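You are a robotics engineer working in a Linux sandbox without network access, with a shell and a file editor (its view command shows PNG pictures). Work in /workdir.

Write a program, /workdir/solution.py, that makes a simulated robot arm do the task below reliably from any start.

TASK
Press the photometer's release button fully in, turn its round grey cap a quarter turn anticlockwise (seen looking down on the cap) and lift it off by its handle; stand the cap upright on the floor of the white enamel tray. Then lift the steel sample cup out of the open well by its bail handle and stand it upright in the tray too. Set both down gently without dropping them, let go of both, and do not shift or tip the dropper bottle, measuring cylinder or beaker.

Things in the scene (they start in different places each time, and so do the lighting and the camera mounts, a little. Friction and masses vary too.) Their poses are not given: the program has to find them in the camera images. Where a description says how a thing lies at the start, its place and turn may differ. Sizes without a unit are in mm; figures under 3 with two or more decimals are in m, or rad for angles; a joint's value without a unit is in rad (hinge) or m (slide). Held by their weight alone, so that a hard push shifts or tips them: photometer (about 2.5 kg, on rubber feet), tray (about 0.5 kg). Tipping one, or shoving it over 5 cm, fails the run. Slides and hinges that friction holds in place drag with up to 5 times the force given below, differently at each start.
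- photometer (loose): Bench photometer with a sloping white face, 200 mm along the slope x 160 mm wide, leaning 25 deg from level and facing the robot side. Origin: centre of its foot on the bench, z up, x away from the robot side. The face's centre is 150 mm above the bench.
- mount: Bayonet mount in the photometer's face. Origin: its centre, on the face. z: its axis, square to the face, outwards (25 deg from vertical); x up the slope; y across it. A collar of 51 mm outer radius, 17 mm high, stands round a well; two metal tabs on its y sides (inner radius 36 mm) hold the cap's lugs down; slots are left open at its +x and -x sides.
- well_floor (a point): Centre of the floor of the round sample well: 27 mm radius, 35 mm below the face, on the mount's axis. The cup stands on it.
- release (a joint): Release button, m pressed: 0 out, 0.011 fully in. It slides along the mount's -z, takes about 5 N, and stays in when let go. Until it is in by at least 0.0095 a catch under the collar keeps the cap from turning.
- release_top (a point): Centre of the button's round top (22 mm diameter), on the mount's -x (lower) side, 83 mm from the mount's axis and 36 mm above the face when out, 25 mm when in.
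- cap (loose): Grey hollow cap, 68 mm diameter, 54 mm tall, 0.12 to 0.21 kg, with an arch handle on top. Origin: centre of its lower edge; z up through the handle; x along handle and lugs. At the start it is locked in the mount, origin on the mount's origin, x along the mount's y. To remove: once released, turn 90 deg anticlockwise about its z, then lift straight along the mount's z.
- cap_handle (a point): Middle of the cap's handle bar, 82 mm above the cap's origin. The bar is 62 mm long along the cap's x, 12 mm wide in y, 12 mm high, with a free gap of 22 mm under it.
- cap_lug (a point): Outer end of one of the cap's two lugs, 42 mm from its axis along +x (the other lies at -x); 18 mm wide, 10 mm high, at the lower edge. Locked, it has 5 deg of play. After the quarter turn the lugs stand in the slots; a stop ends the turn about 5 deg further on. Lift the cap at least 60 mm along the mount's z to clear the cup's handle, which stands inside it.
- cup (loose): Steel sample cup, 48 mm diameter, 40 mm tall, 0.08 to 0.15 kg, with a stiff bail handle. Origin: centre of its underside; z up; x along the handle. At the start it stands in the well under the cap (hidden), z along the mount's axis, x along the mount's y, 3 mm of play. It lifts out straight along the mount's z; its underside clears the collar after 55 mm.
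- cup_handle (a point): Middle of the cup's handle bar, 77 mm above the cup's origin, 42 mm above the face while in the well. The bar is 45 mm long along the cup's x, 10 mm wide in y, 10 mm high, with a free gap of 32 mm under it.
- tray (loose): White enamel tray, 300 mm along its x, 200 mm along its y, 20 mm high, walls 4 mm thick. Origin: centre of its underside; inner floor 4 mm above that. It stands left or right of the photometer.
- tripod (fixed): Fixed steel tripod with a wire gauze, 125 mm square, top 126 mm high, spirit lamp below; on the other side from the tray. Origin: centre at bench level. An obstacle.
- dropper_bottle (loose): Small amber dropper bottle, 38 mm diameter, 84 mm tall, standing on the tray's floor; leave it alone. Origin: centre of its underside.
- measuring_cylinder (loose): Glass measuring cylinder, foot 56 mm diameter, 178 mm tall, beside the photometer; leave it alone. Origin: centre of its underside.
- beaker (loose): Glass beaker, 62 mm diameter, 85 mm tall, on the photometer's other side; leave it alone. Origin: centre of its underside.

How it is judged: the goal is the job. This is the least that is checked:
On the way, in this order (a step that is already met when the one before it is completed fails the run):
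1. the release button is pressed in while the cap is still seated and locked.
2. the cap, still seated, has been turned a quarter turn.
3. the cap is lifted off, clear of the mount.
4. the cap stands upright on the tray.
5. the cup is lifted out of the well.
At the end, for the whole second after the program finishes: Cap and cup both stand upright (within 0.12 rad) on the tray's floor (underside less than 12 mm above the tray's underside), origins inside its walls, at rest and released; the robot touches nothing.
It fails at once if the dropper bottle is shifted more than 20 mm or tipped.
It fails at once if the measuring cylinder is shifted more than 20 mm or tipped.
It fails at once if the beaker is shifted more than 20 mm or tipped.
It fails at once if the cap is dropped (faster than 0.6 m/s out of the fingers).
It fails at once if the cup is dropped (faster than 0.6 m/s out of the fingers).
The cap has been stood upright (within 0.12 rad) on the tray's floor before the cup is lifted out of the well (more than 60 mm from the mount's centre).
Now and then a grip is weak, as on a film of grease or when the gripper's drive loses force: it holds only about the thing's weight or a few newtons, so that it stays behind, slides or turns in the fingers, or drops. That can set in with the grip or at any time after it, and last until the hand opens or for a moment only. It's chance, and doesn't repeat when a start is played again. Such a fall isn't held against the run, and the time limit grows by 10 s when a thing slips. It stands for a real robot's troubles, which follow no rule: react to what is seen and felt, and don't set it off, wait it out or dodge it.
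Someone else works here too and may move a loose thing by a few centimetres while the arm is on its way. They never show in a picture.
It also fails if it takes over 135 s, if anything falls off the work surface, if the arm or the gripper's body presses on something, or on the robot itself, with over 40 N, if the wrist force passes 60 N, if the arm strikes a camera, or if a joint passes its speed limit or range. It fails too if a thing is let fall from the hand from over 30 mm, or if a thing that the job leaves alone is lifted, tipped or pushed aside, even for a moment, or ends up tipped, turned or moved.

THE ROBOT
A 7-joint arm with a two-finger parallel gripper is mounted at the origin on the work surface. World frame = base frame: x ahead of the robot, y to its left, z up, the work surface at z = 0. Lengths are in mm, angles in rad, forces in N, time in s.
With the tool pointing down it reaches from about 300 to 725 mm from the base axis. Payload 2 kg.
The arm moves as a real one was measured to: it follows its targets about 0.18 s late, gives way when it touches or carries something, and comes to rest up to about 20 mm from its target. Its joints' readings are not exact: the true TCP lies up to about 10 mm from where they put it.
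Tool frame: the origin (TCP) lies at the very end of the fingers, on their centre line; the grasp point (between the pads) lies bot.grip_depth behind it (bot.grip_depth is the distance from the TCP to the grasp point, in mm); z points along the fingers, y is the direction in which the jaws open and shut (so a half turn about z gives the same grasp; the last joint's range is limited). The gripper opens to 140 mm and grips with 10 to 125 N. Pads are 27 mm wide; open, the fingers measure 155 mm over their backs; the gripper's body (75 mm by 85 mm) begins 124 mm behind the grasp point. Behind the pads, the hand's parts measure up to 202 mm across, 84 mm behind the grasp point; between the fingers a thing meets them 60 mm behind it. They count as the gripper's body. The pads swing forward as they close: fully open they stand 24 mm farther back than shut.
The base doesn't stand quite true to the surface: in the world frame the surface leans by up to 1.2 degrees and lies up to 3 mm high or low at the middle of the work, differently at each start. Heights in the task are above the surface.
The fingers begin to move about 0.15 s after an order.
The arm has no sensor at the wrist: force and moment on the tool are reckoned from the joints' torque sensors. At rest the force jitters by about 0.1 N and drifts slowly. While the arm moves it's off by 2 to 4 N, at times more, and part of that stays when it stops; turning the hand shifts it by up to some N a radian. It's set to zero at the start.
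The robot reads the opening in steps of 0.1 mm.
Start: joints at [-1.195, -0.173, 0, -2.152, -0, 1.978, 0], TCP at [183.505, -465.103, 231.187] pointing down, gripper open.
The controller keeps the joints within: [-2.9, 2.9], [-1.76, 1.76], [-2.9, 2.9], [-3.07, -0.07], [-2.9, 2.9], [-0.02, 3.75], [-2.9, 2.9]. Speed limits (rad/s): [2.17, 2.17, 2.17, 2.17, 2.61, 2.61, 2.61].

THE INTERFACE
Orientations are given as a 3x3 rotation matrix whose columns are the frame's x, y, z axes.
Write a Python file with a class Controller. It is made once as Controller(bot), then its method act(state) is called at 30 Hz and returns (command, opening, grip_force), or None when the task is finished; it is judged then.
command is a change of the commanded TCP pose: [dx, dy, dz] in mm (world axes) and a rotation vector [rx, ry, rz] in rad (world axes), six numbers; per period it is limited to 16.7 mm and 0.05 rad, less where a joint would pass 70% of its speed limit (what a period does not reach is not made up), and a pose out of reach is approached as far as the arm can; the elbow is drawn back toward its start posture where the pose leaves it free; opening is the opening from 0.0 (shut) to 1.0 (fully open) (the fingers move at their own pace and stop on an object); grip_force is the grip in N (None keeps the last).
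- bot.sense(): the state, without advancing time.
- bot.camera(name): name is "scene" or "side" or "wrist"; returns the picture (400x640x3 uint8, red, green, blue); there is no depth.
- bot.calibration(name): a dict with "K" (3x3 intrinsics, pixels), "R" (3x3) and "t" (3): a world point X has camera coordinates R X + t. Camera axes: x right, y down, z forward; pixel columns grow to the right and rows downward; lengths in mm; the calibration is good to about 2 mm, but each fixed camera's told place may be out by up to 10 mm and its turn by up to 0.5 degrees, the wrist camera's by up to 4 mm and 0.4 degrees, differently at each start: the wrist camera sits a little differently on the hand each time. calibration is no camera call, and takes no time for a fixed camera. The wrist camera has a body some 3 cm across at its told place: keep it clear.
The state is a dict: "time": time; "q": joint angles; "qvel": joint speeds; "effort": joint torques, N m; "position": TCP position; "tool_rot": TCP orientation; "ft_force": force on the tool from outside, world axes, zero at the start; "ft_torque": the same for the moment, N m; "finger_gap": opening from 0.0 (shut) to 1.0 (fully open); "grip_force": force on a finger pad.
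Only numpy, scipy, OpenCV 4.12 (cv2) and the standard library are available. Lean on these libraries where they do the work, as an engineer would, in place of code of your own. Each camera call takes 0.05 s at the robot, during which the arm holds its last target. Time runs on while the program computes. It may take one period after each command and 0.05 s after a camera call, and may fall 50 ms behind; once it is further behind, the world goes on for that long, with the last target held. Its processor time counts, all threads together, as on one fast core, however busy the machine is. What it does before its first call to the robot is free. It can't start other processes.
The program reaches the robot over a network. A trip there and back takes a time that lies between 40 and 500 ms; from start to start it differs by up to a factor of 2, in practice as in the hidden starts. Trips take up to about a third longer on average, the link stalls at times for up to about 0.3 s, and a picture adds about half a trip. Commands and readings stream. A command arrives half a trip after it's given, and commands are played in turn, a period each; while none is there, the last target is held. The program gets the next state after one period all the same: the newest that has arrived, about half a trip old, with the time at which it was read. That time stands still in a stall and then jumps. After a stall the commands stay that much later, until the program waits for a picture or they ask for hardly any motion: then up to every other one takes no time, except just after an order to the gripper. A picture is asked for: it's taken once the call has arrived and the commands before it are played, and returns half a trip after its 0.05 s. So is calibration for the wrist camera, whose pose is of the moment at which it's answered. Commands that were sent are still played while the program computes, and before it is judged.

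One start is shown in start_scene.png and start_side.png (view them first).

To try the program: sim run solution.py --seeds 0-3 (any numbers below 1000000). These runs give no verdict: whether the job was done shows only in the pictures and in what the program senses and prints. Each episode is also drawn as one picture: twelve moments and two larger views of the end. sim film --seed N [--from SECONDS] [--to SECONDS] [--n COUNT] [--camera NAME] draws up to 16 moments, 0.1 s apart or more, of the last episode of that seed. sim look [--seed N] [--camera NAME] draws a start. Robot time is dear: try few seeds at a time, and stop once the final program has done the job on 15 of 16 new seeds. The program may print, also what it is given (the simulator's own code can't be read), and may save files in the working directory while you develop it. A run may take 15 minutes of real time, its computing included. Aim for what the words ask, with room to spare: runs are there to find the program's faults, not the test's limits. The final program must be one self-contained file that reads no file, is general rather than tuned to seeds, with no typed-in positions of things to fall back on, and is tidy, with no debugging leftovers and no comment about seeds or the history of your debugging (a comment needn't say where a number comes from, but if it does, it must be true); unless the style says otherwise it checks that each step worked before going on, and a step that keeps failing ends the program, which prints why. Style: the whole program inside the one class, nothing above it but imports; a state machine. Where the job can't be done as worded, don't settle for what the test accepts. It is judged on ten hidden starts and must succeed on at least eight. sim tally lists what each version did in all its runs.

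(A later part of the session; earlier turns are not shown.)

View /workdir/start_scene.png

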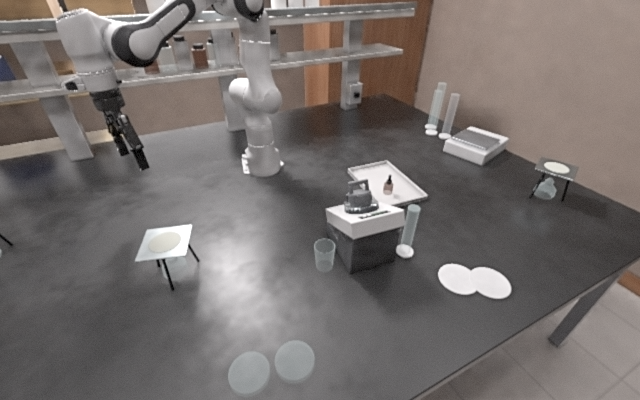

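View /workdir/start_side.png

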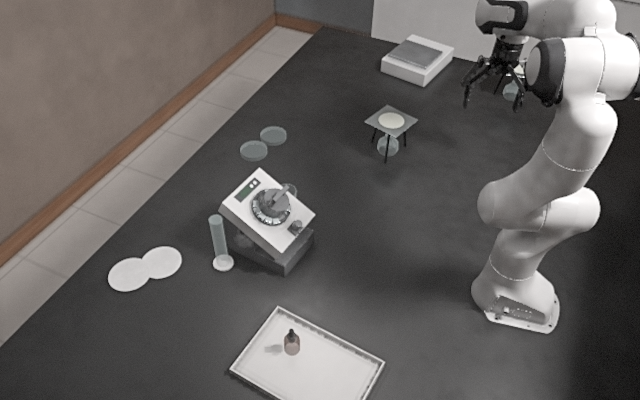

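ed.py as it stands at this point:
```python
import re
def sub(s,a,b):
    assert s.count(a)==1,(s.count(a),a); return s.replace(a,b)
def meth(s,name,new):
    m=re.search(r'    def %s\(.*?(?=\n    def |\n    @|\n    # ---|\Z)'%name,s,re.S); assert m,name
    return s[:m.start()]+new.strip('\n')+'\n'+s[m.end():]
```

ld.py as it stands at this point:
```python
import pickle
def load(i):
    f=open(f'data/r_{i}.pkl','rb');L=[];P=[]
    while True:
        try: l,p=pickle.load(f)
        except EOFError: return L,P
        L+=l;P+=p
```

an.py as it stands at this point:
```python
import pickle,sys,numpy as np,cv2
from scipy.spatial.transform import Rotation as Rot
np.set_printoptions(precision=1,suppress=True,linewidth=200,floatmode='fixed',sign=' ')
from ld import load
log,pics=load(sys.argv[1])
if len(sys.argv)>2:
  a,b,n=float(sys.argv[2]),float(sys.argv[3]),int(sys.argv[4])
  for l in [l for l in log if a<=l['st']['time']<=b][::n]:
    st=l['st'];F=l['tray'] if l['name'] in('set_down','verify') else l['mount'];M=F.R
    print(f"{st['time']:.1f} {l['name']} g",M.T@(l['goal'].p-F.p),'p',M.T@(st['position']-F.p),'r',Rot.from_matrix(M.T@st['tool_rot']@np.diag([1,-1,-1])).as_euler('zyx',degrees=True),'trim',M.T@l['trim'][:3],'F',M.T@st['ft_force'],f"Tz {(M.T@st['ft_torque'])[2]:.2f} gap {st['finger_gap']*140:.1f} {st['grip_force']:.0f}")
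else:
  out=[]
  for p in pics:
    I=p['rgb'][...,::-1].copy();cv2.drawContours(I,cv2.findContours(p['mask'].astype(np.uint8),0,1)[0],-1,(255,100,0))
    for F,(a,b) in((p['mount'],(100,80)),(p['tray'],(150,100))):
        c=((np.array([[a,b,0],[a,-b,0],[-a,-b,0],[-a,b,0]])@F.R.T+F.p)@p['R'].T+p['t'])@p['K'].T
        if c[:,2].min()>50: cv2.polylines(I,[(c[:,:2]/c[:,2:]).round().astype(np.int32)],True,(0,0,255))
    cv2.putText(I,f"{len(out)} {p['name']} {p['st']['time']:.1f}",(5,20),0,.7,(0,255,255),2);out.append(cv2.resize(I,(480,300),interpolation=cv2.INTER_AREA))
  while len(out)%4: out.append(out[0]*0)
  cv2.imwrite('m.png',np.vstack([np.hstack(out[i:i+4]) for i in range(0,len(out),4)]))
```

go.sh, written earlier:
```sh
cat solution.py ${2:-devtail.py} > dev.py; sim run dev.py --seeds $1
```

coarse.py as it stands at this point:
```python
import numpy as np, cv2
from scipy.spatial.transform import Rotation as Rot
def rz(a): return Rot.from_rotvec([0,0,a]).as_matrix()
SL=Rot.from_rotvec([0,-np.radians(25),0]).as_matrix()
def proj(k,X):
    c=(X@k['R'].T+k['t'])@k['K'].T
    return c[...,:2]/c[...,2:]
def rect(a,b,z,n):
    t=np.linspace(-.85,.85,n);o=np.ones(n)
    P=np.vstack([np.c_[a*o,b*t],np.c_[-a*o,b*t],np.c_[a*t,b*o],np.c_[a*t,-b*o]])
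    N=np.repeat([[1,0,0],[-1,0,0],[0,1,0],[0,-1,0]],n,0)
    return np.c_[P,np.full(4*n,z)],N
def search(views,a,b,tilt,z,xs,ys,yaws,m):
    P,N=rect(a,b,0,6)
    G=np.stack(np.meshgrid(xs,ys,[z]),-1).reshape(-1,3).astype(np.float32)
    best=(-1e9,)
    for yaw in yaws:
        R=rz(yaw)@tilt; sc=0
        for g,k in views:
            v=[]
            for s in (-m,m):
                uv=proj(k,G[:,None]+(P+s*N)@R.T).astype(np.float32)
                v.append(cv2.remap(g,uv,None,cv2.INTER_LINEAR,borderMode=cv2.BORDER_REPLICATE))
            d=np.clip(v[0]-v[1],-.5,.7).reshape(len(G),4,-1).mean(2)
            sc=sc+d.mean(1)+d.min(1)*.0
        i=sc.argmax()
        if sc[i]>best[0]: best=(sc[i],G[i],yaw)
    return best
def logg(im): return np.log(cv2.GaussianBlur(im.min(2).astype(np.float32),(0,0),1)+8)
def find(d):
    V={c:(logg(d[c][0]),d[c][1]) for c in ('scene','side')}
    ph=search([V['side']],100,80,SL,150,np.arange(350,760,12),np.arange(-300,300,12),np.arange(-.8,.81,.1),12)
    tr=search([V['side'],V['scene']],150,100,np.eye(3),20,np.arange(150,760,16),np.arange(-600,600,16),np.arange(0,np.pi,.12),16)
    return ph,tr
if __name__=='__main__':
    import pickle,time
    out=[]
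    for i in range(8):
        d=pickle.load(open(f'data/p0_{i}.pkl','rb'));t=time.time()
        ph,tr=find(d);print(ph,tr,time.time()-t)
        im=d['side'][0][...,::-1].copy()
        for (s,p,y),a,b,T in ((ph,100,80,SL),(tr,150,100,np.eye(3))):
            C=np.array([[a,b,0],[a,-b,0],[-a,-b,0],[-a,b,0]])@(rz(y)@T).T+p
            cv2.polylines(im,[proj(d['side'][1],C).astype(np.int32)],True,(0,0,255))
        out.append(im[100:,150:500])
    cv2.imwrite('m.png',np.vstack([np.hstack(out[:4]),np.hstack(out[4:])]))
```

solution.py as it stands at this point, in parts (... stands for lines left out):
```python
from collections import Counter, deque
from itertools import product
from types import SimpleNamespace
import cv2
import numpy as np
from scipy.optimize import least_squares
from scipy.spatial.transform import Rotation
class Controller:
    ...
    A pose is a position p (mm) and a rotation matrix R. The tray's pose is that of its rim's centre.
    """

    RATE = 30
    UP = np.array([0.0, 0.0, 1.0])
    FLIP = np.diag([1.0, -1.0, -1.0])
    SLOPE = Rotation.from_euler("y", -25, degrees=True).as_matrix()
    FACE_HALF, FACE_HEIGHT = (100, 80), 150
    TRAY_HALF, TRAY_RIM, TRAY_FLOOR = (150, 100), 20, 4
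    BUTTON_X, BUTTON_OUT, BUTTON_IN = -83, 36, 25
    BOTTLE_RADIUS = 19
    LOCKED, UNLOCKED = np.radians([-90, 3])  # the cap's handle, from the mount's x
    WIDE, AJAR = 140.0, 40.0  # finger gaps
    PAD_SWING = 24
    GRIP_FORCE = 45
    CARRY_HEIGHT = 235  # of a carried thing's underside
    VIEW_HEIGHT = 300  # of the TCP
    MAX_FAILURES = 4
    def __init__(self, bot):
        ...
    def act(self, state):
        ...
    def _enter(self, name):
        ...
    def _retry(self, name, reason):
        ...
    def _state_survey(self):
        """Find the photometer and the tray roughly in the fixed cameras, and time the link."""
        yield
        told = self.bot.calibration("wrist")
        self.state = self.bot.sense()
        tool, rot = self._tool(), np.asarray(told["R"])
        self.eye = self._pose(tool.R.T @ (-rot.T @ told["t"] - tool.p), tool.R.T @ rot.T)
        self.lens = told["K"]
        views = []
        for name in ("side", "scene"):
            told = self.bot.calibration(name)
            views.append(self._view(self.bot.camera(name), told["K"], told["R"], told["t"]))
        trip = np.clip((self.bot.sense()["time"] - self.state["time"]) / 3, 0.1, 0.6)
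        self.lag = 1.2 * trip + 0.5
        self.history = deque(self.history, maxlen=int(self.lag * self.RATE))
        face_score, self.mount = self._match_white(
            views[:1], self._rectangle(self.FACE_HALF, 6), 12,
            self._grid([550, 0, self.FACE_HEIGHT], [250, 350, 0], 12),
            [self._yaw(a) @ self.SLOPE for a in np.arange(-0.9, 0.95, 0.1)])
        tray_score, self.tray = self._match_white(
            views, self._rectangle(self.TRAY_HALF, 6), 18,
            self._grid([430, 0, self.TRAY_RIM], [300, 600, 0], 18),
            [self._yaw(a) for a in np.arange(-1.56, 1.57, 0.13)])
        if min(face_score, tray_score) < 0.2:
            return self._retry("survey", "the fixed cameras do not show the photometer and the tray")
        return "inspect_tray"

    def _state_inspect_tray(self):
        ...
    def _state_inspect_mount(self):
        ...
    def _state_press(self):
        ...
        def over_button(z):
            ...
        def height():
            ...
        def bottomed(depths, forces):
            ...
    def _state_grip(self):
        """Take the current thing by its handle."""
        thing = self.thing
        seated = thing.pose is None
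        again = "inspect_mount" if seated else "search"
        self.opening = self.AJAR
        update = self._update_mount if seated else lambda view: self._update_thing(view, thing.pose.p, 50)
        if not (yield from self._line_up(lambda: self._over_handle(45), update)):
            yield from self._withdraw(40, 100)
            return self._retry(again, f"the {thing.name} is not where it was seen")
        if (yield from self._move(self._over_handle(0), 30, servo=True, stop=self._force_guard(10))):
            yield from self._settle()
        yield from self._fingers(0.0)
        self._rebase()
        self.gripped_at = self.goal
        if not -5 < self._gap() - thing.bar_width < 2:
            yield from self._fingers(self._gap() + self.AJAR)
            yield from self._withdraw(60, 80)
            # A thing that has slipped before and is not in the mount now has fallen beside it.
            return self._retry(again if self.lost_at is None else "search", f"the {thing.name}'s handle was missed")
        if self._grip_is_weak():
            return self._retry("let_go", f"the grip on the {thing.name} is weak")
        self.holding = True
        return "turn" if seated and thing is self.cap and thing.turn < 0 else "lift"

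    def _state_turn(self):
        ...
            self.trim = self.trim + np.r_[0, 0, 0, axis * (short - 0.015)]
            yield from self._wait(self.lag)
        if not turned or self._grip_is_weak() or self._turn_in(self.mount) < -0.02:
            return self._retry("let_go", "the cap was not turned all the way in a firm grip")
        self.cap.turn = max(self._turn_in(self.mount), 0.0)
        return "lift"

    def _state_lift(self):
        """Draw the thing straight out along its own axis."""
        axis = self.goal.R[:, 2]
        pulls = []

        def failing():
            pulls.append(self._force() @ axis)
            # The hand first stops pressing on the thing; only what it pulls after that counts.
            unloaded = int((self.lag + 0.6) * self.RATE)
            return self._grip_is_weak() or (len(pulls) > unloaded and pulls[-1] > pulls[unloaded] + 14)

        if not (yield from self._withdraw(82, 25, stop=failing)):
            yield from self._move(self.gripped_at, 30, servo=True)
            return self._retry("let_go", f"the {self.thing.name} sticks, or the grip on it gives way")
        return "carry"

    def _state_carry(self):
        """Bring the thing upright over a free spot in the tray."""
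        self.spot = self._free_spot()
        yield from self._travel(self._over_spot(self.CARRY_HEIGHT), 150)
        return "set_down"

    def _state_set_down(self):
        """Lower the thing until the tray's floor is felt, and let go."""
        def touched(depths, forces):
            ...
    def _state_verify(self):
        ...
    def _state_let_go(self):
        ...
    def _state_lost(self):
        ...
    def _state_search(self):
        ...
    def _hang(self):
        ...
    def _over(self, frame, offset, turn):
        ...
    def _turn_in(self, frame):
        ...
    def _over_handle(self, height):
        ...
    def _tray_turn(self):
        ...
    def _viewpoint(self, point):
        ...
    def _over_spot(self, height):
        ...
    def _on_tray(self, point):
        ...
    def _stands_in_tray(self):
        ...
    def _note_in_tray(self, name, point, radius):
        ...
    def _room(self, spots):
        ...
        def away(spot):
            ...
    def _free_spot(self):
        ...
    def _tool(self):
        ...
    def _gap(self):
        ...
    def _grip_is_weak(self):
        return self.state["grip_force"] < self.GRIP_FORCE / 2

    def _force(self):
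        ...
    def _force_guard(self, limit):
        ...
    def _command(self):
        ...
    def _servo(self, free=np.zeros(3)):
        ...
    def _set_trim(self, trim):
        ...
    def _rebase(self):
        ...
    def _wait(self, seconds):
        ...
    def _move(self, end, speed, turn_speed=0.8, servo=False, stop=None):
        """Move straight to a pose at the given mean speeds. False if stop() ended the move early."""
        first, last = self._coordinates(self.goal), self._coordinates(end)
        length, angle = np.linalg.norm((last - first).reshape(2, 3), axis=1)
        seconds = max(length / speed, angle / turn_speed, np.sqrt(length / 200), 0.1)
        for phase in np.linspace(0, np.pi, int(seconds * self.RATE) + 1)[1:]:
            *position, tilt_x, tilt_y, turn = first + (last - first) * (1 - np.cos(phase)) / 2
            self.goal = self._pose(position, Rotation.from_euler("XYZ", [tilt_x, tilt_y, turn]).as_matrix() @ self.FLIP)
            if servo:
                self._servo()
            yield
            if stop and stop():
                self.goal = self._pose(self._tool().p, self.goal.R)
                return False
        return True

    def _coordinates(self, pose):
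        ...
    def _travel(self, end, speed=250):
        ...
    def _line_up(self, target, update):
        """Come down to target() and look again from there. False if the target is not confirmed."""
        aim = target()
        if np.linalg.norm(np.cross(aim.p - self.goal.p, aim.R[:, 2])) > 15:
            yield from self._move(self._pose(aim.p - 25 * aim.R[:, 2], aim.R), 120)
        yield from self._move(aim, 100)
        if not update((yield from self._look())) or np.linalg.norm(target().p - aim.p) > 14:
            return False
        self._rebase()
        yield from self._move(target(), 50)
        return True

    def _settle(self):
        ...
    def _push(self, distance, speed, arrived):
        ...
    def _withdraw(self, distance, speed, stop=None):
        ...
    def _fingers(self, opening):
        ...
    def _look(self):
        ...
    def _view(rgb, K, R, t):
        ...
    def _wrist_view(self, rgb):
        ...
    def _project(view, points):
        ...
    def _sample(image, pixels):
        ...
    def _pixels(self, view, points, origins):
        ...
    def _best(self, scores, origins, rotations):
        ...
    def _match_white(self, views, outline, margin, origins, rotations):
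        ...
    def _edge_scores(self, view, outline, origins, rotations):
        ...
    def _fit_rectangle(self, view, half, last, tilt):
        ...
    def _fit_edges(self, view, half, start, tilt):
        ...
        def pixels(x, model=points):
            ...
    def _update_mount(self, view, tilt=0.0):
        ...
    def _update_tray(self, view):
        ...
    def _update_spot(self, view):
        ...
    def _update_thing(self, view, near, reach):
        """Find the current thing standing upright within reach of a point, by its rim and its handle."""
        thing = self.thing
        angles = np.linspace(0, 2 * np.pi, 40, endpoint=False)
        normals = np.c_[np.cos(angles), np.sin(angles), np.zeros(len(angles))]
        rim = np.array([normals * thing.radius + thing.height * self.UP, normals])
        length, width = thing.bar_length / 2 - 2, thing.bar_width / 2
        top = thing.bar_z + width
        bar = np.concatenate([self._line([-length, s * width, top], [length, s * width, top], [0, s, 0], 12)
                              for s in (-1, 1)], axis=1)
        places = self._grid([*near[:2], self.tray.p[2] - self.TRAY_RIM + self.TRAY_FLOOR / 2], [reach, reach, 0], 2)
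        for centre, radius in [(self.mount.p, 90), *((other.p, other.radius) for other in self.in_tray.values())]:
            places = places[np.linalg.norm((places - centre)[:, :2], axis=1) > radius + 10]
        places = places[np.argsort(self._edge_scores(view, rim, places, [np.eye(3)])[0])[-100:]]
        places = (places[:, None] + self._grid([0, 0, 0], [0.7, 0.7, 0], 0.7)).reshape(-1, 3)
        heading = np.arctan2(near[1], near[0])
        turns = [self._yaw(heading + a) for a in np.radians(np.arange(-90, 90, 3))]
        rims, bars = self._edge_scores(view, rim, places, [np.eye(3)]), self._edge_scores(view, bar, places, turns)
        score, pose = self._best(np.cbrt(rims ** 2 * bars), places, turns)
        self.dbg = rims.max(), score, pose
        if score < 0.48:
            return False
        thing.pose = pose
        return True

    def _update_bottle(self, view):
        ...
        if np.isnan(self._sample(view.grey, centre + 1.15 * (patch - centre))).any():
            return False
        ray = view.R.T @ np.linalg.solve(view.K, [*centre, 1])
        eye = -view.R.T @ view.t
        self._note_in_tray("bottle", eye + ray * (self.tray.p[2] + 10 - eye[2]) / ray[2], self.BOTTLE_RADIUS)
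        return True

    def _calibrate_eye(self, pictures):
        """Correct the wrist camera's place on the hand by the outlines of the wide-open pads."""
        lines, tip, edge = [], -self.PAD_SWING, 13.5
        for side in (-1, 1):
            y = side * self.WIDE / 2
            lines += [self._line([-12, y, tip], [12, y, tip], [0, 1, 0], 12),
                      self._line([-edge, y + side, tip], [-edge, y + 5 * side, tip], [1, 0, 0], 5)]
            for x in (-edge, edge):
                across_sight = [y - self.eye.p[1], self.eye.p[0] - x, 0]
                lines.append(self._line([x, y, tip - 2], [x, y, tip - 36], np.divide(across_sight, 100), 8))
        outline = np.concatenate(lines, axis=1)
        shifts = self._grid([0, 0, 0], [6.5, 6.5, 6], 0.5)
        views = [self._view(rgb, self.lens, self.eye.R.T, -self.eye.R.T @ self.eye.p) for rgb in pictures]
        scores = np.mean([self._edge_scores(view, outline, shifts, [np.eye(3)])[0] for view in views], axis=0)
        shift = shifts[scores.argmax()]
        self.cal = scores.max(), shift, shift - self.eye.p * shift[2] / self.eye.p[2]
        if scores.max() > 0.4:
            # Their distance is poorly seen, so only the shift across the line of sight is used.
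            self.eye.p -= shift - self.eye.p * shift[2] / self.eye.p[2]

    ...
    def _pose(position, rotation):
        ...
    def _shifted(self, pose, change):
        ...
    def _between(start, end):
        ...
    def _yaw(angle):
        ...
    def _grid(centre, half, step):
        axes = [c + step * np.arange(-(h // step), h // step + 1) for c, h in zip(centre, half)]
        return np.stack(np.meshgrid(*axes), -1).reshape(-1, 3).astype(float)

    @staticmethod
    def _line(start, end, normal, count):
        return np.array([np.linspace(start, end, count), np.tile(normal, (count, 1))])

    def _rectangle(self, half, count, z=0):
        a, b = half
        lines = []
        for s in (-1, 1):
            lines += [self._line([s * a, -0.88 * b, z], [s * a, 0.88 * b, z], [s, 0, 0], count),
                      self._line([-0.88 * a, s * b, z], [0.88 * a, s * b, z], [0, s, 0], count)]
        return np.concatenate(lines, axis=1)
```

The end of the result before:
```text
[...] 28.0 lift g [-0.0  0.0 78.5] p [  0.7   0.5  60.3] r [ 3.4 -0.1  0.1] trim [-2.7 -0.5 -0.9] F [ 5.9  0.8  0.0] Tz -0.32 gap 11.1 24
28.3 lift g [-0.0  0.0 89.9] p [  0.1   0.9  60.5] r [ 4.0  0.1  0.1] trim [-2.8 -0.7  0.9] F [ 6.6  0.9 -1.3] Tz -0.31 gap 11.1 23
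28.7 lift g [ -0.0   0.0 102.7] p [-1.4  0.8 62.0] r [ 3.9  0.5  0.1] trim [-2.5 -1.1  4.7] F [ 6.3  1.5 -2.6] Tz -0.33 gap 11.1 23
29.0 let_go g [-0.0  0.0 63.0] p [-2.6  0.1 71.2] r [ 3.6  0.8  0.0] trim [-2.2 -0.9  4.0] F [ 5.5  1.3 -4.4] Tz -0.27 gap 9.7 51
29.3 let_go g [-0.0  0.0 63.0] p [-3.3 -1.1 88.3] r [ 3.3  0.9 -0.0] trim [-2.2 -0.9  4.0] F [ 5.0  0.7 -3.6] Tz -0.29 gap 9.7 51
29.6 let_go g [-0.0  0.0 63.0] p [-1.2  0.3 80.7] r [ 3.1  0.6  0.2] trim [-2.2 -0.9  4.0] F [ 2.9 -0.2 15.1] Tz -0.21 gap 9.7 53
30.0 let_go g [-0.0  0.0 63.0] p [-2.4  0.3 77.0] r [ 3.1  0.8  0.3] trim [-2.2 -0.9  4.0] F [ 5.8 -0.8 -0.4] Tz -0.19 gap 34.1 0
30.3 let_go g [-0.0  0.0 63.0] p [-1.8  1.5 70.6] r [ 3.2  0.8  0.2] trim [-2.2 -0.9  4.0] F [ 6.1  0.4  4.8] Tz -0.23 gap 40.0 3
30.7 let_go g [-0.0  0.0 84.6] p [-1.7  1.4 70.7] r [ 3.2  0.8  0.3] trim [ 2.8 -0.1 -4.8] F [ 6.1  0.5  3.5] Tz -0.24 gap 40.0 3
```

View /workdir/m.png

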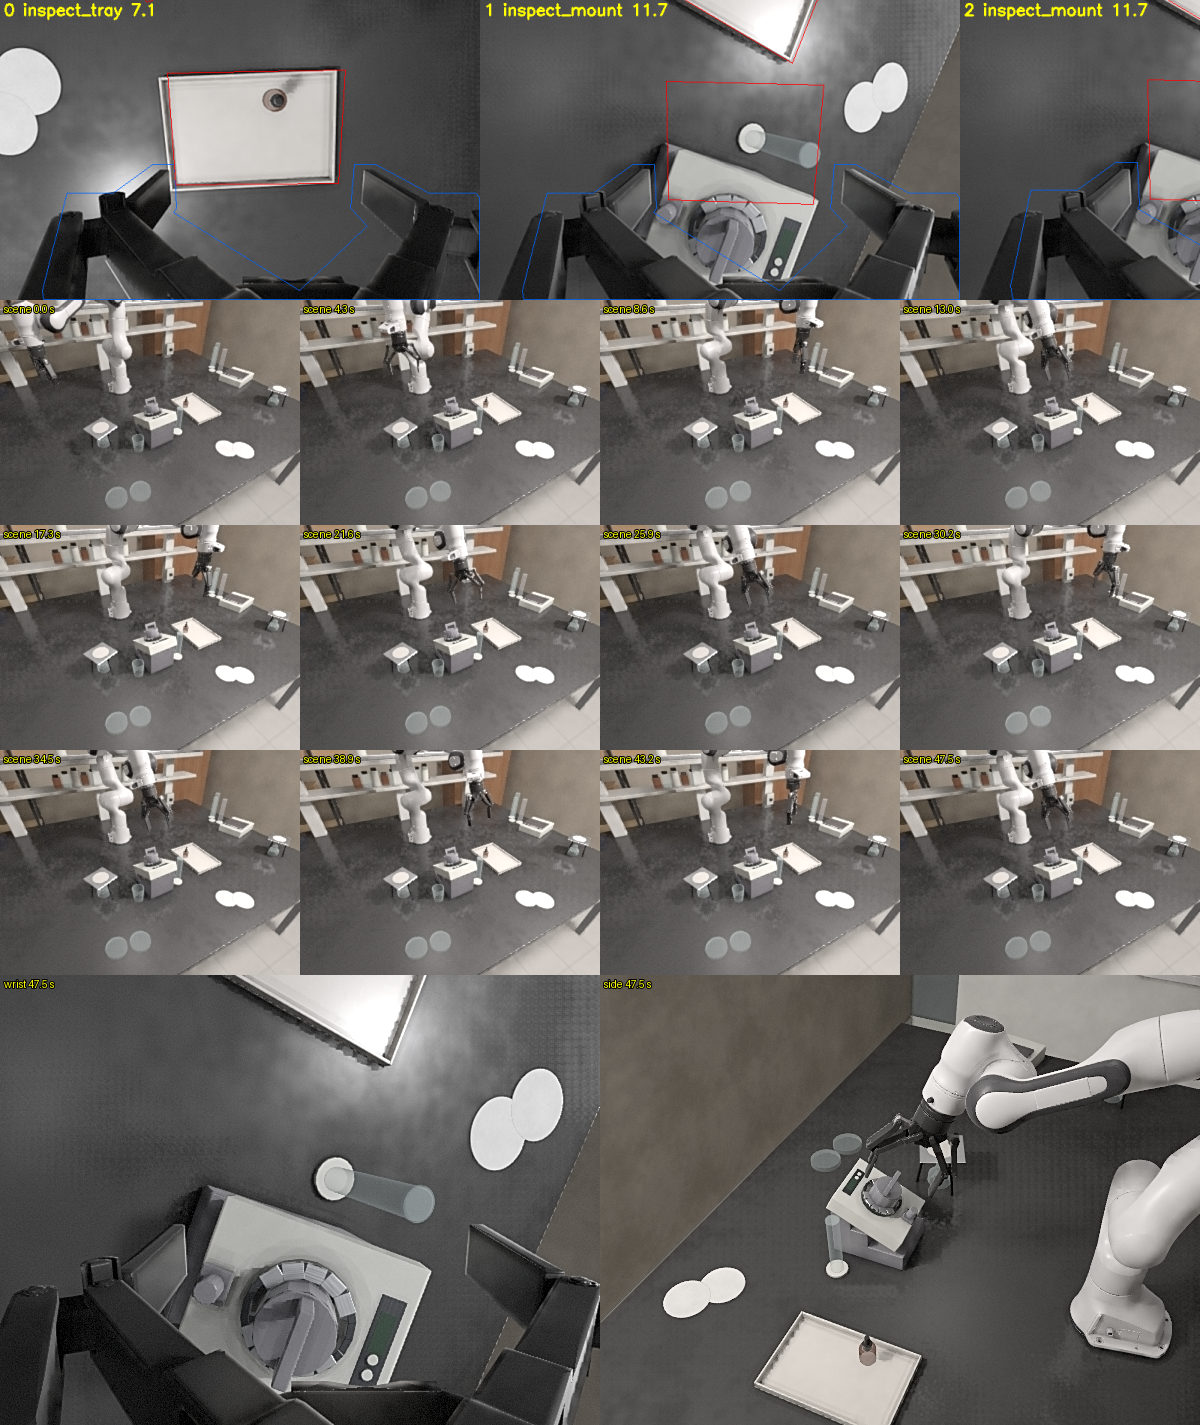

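```bash
cd /workdir; python3 - <<'E'
from ed import *
s=open('solution.py').read().replace("lost_at","left_at")
s=sub(s,"FACE_HALF, FACE_HEIGHT = (100, 80), 150","FACE_HALF, FACE_HEIGHT, FACE_THICKNESS = (100, 80), 150, 38\n    COLLAR_RADIUS, COLLAR_HEIGHT = 51, 17")
s=sub(s,"""        face_score, self.mount = self._match_white(
            views[:1], self._rectangle(self.FACE_HALF, 6), 12,
""","""        collar, outwards = self._circle(self.COLLAR_RADIUS, self.COLLAR_HEIGHT / 2, 12)
        face = np.concatenate([self._rectangle(self.FACE_HALF, 6), [collar, -outwards]], axis=1)
        face_score, self.mount = self._match_white(
            views, face, 12,
""")
s=sub(s,"for a in np.arange(-0.9, 0.95, 0.1)])","for a in np.arange(-0.9, 0.95, 0.1)],\n            thickness=np.repeat([self.FACE_THICKNESS, 0], [24, 12]))")
s=sub(s,"np.arange(-1.56, 1.57, 0.13)])","np.arange(-1.56, 1.57, 0.13)], thickness=self.TRAY_RIM)")
s=meth(s,'_match_white','''
    def _match_white(self, views, outline, margin, origins, rotations, thickness=0):
        """Score and pose of the placing at which a slab is most clearly brighter inside than outside."""
        points, normals = outline
        scores = np.zeros((len(rotations), len(origins)))
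        for view in views:
            shade = np.log(view.grey + 8)
            to_camera = -view.R.T @ view.t - origins.mean(0)
            for score, rot in zip(scores, rotations):
                # Where a side faces the camera, its lower edge makes the silhouette.
                edge = points - np.outer(thickness * (normals @ rot.T @ to_camera > 0), self.UP)
                inside, outside = (self._sample(shade, self._pixels(view, (edge + m * normals) @ rot.T, origins))
                                   for m in (-margin, margin))
                score += np.nan_to_num(np.clip(inside - outside, -0.5, 0.6), nan=0.15).mean(1) / len(views)
        return self._best(scores, origins, rotations)
''')
s=sub(s,"""        angles = np.linspace(0, 2 * np.pi, 40, endpoint=False)
        normals = np.c_[np.cos(angles), np.sin(angles), np.zeros(len(angles))]
        rim = np.array([normals * thing.radius + thing.height * self.UP, normals])
""","""        rim = self._circle(thing.radius, thing.height, 40)
""")
s=sub(s,"    def _rectangle(",'''    def _circle(self, radius, z, count):
        angles = np.linspace(0, 2 * np.pi, count, endpoint=False)
        normals = np.c_[np.cos(angles), np.sin(angles), np.zeros(count)]
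        return np.array([radius * normals + z * self.UP, normals])

    def _rectangle(''')
s=sub(s,"""                self.goal = self._pose(self._tool().p, self.goal.R)
                return False
""","""                return False
""")
s=sub(s,"""        if (yield from self._move(self._over_handle(0), 30, servo=True, stop=self._force_guard(10))):
            yield from self._settle()
""","""        blocked = self._force_guard(9)
        yield from self._move(self._over_handle(0), 25, servo=True, stop=blocked)
        yield from self._settle(stop=blocked)
        if blocked():
            yield from self._move(self._pose(self._tool().p - 6 * self.goal.R[:, 2], self.goal.R), 100)
""")
s=meth(s,'_settle','''
    def _settle(self, stop):
        for _ in range(int(2.5 * self.RATE)):
            error = self._between(self._tool(), self.goal)
            if stop() or (np.linalg.norm(error[:3]) < 2 and np.linalg.norm(error[3:]) < 0.02):
                return
            self._servo()
            yield
''')
s=meth(s,'_state_lift','''
    def _state_lift(self):
        """Draw the thing straight out along its own axis, or put it back if that goes wrong."""
        axis, trim, pulls = self.goal.R[:, 2], self.trim, []
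        # The hand first stops pressing on the thing; only what it pulls after that counts.
        unloaded = int((self.lag + 0.6) * self.RATE)

        def failing():
            pulls.append(self._force() @ axis)
            stuck = len(pulls) > unloaded and pulls[-1] > pulls[unloaded] + 14
            can_go_back = np.linalg.norm(self.goal.p - self.gripped_at.p) < 50
            return stuck or (self._grip_is_weak() and can_go_back)

        if (yield from self._withdraw(95, 25, stop=failing)):
            return "carry"
        self._set_trim(trim)
        yield from self._move(self.gripped_at, 25, servo=True)
        return self._retry("let_go", f"the {self.thing.name} sticks, or the grip on it gives way")
''')
open('solution.py','w').write(s)
d=open('devtail.py').read()
d=sub(d,"    def _calibrate_eye(","""    def _match_white(s,views,*a,**k):
        r=super()._match_white(views,*a,**k)
        if len(views)==2: print('coarse',round(r[0],2),r[1].p,end=' '); pickle.dump([(v.rgb,v.K,v.R,v.t) for v in views],open(f'data/f_{s.id}.pkl','wb'))
        return r
    def _calibrate_eye(""")
open('devtail.py','w').write(d)
E
cat > t_coarse.py <<'E'
import pickle,numpy as np,cv2,time,glob
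from solution import Controller as C
np.set_printoptions(precision=2,suppress=True)
class D(C):
    def _best(s,sc,o,r):
        b=super()._best(sc,o,r);far=np.linalg.norm(o-b[1].p,axis=1)>50
        print(round(b[0],2),round(sc[:,far].max(),2),b[1].p,round(np.arctan2(-b[1].R[0,1],b[1].R[1,1]),2),end=' | ');return b
for i in range(8):
    d=pickle.load(open(f'data/p0_{i}.pkl','rb'))
    class B:
        calibration=staticmethod(lambda n:d[n][1]);camera=staticmethod(lambda n:d[n][0]);sense=staticmethod(lambda:d['st'])
    c=D(B);t=time.time();list(c._state_survey());print(round(time.time()-t,2))
E
python3 t_coarse.py
```

```text
0.33 0.2 [586. -12. 150.] 0.1 | 0.51 0.26 [484. 396.  20.] -0.0 | 0.54
0.39 0.18 [670. -72. 150.] -0.3 | 0.53 0.27 [ 448. -378.   20.] -0.13 | 0.46
0.41 0.14 [694. -48. 150.] -0.3 | 0.6 0.28 [ 448. -234.   20.] 0.13 | 0.45
0.27 0.15 [670.  36. 150.] 0.1 | 0.36 0.27 [376. 414.  20.] 0.13 | 0.44
0.35 0.17 [646. 108. 150.] -0.2 | 0.55 0.28 [ 358. -270.   20.] 0.26 | 0.49
0.39 0.17 [622. 108. 150.] -0.2 | 0.41 0.22 [ 484. -270.   20.] 0.13 | 0.45
0.37 0.17 [682.  84. 150.] -0.0 | 0.5 0.25 [ 538. -360.   20.] 0.13 | 0.43
0.31 0.15 [550. 132. 150.] -0.1 | 0.36 0.25 [358. 432.  20.] -0.0 | 0.48
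```

```bash
cd /workdir; sed -i 's/min(face_score, tray_score) < 0.2:/min(face_score, tray_score) < 0.15:/; s/< self.GRIP_FORCE \/ 2/< 0.7 * self.GRIP_FORCE/' solution.py; sh go.sh 3; sh go.sh 9-14
```

```text
seed 3: ran (87.54 s, 0.78 s of it while the program computed)
  peaks (forces smoothed over 0.04 s; joint_speed as a share of its limit): {'wrist_N': 31.07, 'joint_speed': 0.54}
  printed:
    id 1965202630
    coarse 0.33 [586.   0. 150.] coarse 0.51 [484. 396.  20.] eye [0.3 1.7 0. ]
    Done: the cap and the cup stand in the tray.
    inspect_tray@0 inspect_mount@7 press@12 grip@20 turn@27 lift@33 carry@37 set_down@40 verify@51 inspect_mount@53 grip@56 lift@64 carry@67 set_down@71 verify@84 None@86
seed 3 drawn, picture: /workdir/pics/film_26_3.png
1 run
seed 9: ran (81.42 s, 0.96 s of it while the program computed)
  peaks (forces smoothed over 0.04 s; joint_speed as a share of its limit): {'wrist_N': 27.34, 'joint_speed': 0.38}
  printed:
    id 1979173592
    coarse 0.29 [ 610. -120.  150.] coarse 0.49 [538. 252.  20.] eye [1.4 3.6 0. ]
    Done: the cap and the cup stand in the tray.
    inspect_tray@0 inspect_mount@6 press@11 grip@19 turn@25 lift@30 carry@34 set_down@36 verify@48 inspect_mount@50 grip@52 lift@60 carry@64 set_down@67 verify@78 None@80
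seed 10: ran (86.95 s, 0.84 s of it while the program computed)
  peaks (forces smoothed over 0.04 s; joint_speed as a share of its limit): {'wrist_N': 22.12, 'joint_speed': 0.47}
  printed:
    id 1979152095
    coarse 0.32 [ 634. -108.  150.] coarse 0.42 [520. 414.  20.] eye [-0.2 -1.1  0. ]
    t 40.2 set_down Trying again: the spot in the tray is not where it was seen.
    Done: the cap and the cup stand in the tray.
    inspect_tray@0 inspect_mount@7 press@12 grip@20 turn@25 lift@30 carry@34 set_down@37 carry@40 set_down@41 verify@52 inspect_mount@54 grip@58 lift@65 carry@68 set_down@72 verify@84 None@85
seed 11: ran (76.79 s, 0.95 s of it while the program computed)
  peaks (forces smoothed over 0.04 s; joint_speed as a share of its limit): {'wrist_N': 26.87, 'joint_speed': 0.43}
  printed:
    id 1979148696
    coarse 0.37 [634. -96. 150.] coarse 0.35 [ 394. -450.   20.] eye [-1.4  3.1  0. ]
    Done: the cap and the cup stand in the tray.
    inspect_tray@0 inspect_mount@4 press@7 grip@14 turn@20 lift@26 carry@29 set_down@33 verify@44 inspect_mount@46 grip@49 lift@55 carry@59 set_down@62 verify@73 None@75
seed 12: ran (85.4 s, 1.0 s of it while the program computed)
  peaks (forces smoothed over 0.04 s; joint_speed as a share of its limit): {'wrist_N': 34.85, 'joint_speed': 0.55}
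  printed:
    id 1979151498
    coarse 0.39 [574. 108. 150.] coarse 0.42 [ 538. -432.   20.] eye [1.8 0.7 0. ]
    Done: the cap and the cup stand in the tray.
    inspect_tray@0 inspect_mount@5 press@8 grip@16 turn@24 lift@29 carry@33 set_down@36 verify@49 inspect_mount@51 grip@55 lift@61 carry@65 set_down@69 verify@82 None@84
seed 13: ran (82.65 s, 0.98 s of it while the program computed)
  peaks (forces smoothed over 0.04 s; joint_speed as a share of its limit): {'wrist_N': 24.83, 'joint_speed': 0.44}
  printed:
    id 1991898526
    coarse 0.36 [694. -60. 150.] coarse 0.6 [ 394. -432.   20.] eye [0.5 3.7 0. ]
    Done: the cap and the cup stand in the tray.
    inspect_tray@0 inspect_mount@5 press@8 grip@16 turn@22 lift@28 carry@32 set_down@35 verify@47 inspect_mount@49 grip@52 lift@60 carry@63 set_down@66 verify@79 None@81
seed 14: ran (95.06 s, 0.92 s of it while the program computed)
  peaks (forces smoothed over 0.04 s; joint_speed as a share of its limit): {'wrist_N': 27.79, 'joint_speed': 0.42}
  printed:
    id 1991934329
    coarse 0.32 [598.  60. 150.] coarse 0.54 [ 502. -306.   20.] eye [-0.6  2.1  0. ]
    t 21.4 grip Trying again: the grip on the cap is weak.
    t 29.4 grip Trying again: the grip on the cap is weak.
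    Done: the cap and the cup stand in the tray.
    inspect_tray@0 inspect_mount@5 press@7 grip@15 let_go@21 grip@24 let_go@29 grip@32 turn@37 lift@42 carry@46 set_down@48 verify@60 inspect_mount@62 grip@65 lift@72 carry@76 set_down@79 verify@91 None@93
seed 9 drawn, picture: /workdir/pics/film_32_9.png
seed 10 drawn, picture: /workdir/pics/film_32_10.png
seed 11 drawn, picture: /workdir/pics/film_32_11.png
seed 12 drawn, picture: /workdir/pics/film_32_12.png
seed 13 drawn, picture: /workdir/pics/film_32_13.png
seed 14 drawn, picture: /workdir/pics/film_32_14.png
6 run
```

```bash
cd /workdir; cat > summ.py <<'E'
import sys,numpy as np,cv2
from ld import load
from itertools import groupby
np.set_printoptions(precision=1,suppress=True,linewidth=220)
out=[]
for id in sys.argv[1:]:
    L,P=load(id);r=[id]
    for name,g in groupby(L,key=lambda l:l['name']):
        g=list(g);F=np.array([l['st']['ft_force'] for l in g]);p=np.array([l['st']['position'] for l in g]);M=g[-1]['mount'];T=g[-1]['tray']
        if name=='press':
            q=(p-M.p)@M.R;f=(F-F[len(F)//3])@M.R[:,2];i=f.argmax();j=np.argmax(q[:,2]<q[i,2]+6);c=np.argmax((f>3.5)&(q[:,2]<45))
            r.append(f"btn {q[i]} trav {q[c,2]-q[i,2]:.1f} F {f[j]:.0f}/{f[i]:.0f}")
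        if name=='grip': r.append(f"grip {(p[-1]-M.p)@M.R}")
        if name=='turn':
            x=M.R.T@g[-1]['st']['tool_rot'][:,0];r.append(f"turn {90+np.degrees(np.arctan2(x[1],x[0])):.1f} dz {(p[-1]-p[0])@M.R[:,2]:.1f} F {np.linalg.norm(F-F[0],axis=1).max():.0f}")
        if name=='set_down':
            k=[i for i,l in enumerate(g) if l['st']['finger_gap']*140>13]
            if k: q=(p[k[0]]-T.p)@T.R+[0,0,16-(63.2 if g[0]['thing']=='cap' else 58.2)];r.append(f"rel {q} F {F[k[0]-50:k[0],2].max()-F[k[0]-100,2]:.0f}")
    print(' | '.join(r))
    I=P[-1]['rgb'][60:290,160:500,::-1].copy();cv2.putText(I,id[-4:],(3,15),0,.5,(0,255,255));out.append(I)
while len(out)%4: out.append(out[0]*0)
cv2.imwrite('end.png',np.vstack([np.hstack(out[i:i+4]) for i in range(0,len(out),4)]))
E
python3 summ.py 185557004 1870230732 1870243936 1870281337 1965202630 1979173592 1979152095 1979148696 1979151498 1991898526 1991934329; python3 an.py 1979152095; python3 an.py 1991934329 20.6 21.6 5;  python3 an.py 1991934329 28.6 29.6 5
```

View /workdir/end.png

View /workdir/m.png

```text
185557004 | btn [-84.6  -0.5  24.7] trav 11.1 F 5/19 | grip [ 0.   1.2 64. ] | turn 92.2 dz 1.5 F 12 | rel [ 71.8 -19.5   6.4] F 10 | grip [ 0.6 -0.4 24.2] | rel [-7.9 38.9  2.1] F 8
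1870230732 | btn [-83.3  -0.1  24.7] trav 11.0 F 13/27 | grip [-0.1  1.1 63.9] | turn 13.8 dz -0.7 F 6 | grip [-1.3  0.2 64. ] | turn 92.5 dz 0.5 F 7 | rel [82.5 27.8  1.7] F 8 | grip [ 0.2 -0.5 24. ] | rel [-78.8 -31.5   4.9] F 8
1870243936 | btn [-81.8   0.6  24.8] trav 11.0 F 13/27 | grip [ 0.4  0.3 62.8] | turn 90.8 dz 0.5 F 8 | rel [-58.8  -7.1   0.2] F 9 | grip [-0.6 -0.1 23.6] | rel [41.1 31.6  6.1] F 7
1870281337 | btn [-82.    0.4  24.7] trav 11.2 F 12/28 | grip [ 0.3 -0.2 63.1] | turn 91.0 dz -2.2 F 10 | grip [-0.5 -0.1 63.8] | rel [-58.4 -10.5   3.4] F 7 | grip [-0.7 -0.1 23.8] | rel [ 62.3 -31.    3.5] F 7
1965202630 | btn [-83.4  -0.   24.7] trav 10.7 F 13/31 | grip [ 0.3 -0.2 63.3] | turn 91.1 dz 0.3 F 7 | rel [50.6  0.6  8. ] F 9 | grip [-0.2 -0.  23.7] | rel [-78.8  31.3  -2.4] F 9
1979173592 | btn [-83.    1.5  24.8] trav 11.5 F 15/29 | grip [ 0.5 -0.7 64. ] | turn 91.5 dz -0.1 F 10 | rel [-59.2 -10.7   2.2] F 8 | grip [ 0.2 -0.5 23.4] | rel [90.9 40.5  8.3] F 7
1979152095 | btn [-84.1  -0.   24.9] trav 10.6 F 12/23 | grip [ 0.1  1.1 64. ] | turn 92.1 dz 0.1 F 10 | rel [-69.7 -19.8   2.2] F 8 | grip [-0.5 -0.  23.3] | rel [22.7 41.9  3. ] F 7
1979148696 | btn [-83.5  -0.2  24.9] trav 11.4 F 10/24 | grip [ 0.8 -0.4 64.2] | turn 90.6 dz 0.5 F 9 | rel [-67.9 -20.7   3.5] F 6 | grip [-0.   0.2 23.6] | rel [ 71.1 -21.2   5.5] F 5
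1979151498 | btn [-83.    0.2  24.7] trav 11.5 F 13/33 | grip [ 0.3  0.5 63.2] | turn 90.5 dz 0.5 F 8 | rel [32.7 28.2  4.5] F 9 | grip [-0.3  1.1 23.1] | rel [-99.  -51.1   1.6] F 8
1991898526 | btn [-84.4  -0.1  24.8] trav 11.5 F 12/24 | grip [-0.1  1.1 63.5] | turn 92.2 dz 0.3 F 6 | rel [-78.5  18.8   4.9] F 8 | grip [ 0.4 -0.9 24. ] | rel [81.2 18.9  1.2] F 8
1991934329 | btn [-84.5   0.4  24.7] trav 11.7 F 12/26 | grip [-0.   0.  63.2] | grip [-1.6 -0.9 63.7] | grip [ 0.2 -0.9 64.6] | turn 91.9 dz -0.2 F 5 | rel [60.5  9.7  5. ] F 9 | grip [-0.5 -0.  24.2] | rel [-98.5 -50.8   3.4] F 9
20.6 grip g [ 0.0 -0.0 63.2] p [  0.2   0.0  63.6] r [-90.0   0.1  -0.0] trim [ 6.5 -0.3  4.2] F [-1.4  0.8  0.9] Tz 0.07 gap 10.0 46
20.8 grip g [ 0.0 -0.0 63.2] p [  0.2   0.1  63.6] r [-90.0   0.1  -0.0] trim [ 6.5 -0.3  4.2] F [-1.3  0.9  1.0] Tz 0.10 gap 10.0 46
21.0 grip g [ 0.0 -0.0 63.2] p [  0.2   0.0  63.6] r [-90.1   0.1  -0.0] trim [ 6.5 -0.3  4.2] F [-1.3  0.9  0.9] Tz 0.07 gap 10.0 46
21.1 grip g [ 0.0 -0.0 63.2] p [  0.1   0.1  63.4] r [-90.1   0.1  -0.0] trim [ 6.5 -0.3  4.2] F [-0.5  0.6 -0.6] Tz 0.08 gap 11.0 24
21.3 grip g [ 0.0 -0.0 63.2] p [-0.1  0.0 63.2] r [-90.1   0.1   0.0] trim [ 6.5 -0.3  4.2] F [-1.6  0.9  1.2] Tz 0.06 gap 11.4 15
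21.5 let_go g [-0.0  0.1 63.2] p [-0.0  0.0 63.2] r [-90.1   0.1   0.0] trim [ 6.6 -0.4  4.1] F [-1.7  0.8  1.1] Tz 0.06 gap 11.4 15
28.6 grip g [-0.0 -0.0 63.2] p [-1.4 -0.9 64.2] r [-89.3   0.0  -0.2] trim [ 2.6  1.0  3.3] F [ 0.3  0.4 -0.6] Tz 0.01 gap 40.0 0
28.8 grip g [-0.0 -0.0 63.2] p [-1.7 -0.8 63.8] r [-89.3   0.1  -0.2] trim [ 2.6  1.0  3.3] F [ 0.4  0.1 -0.8] Tz -0.02 gap 37.6 0
28.8 grip g [-0.0 -0.0 63.2] p [-1.7 -0.7 63.7] r [-89.3   0.1  -0.2] trim [ 2.6  1.0  3.3] F [ 0.5 -0.0 -0.8] Tz -0.04 gap 25.9 0
29.1 grip g [-0.0 -0.0 63.2] p [-1.6 -0.9 63.8] r [-89.3   0.1  -0.2] trim [ 2.6  1.0  3.3] F [-0.7  0.5  1.0] Tz -0.01 gap 10.2 45
29.3 grip g [-0.0 -0.0 63.2] p [-1.7 -0.9 63.7] r [-89.3   0.1  -0.2] trim [ 2.6  1.0  3.3] F [-0.1  0.5 -0.1] Tz 0.01 gap 11.4 13
29.4 let_go g [-1.7 -0.9 63.7] p [-1.7 -0.9 63.7] r [-89.3   0.1  -0.2] trim [ 4.3  1.9  2.8] F [-0.2  0.3 -0.2] Tz -0.01 gap 11.4 13
29.6 let_go g [-1.7 -0.9 63.7] p [-1.7 -0.9 63.7] r [-89.4   0.1  -0.2] trim [ 4.3  1.9  2.8] F [-0.2  0.4 -0.2] Tz -0.01 gap 11.4 13
```

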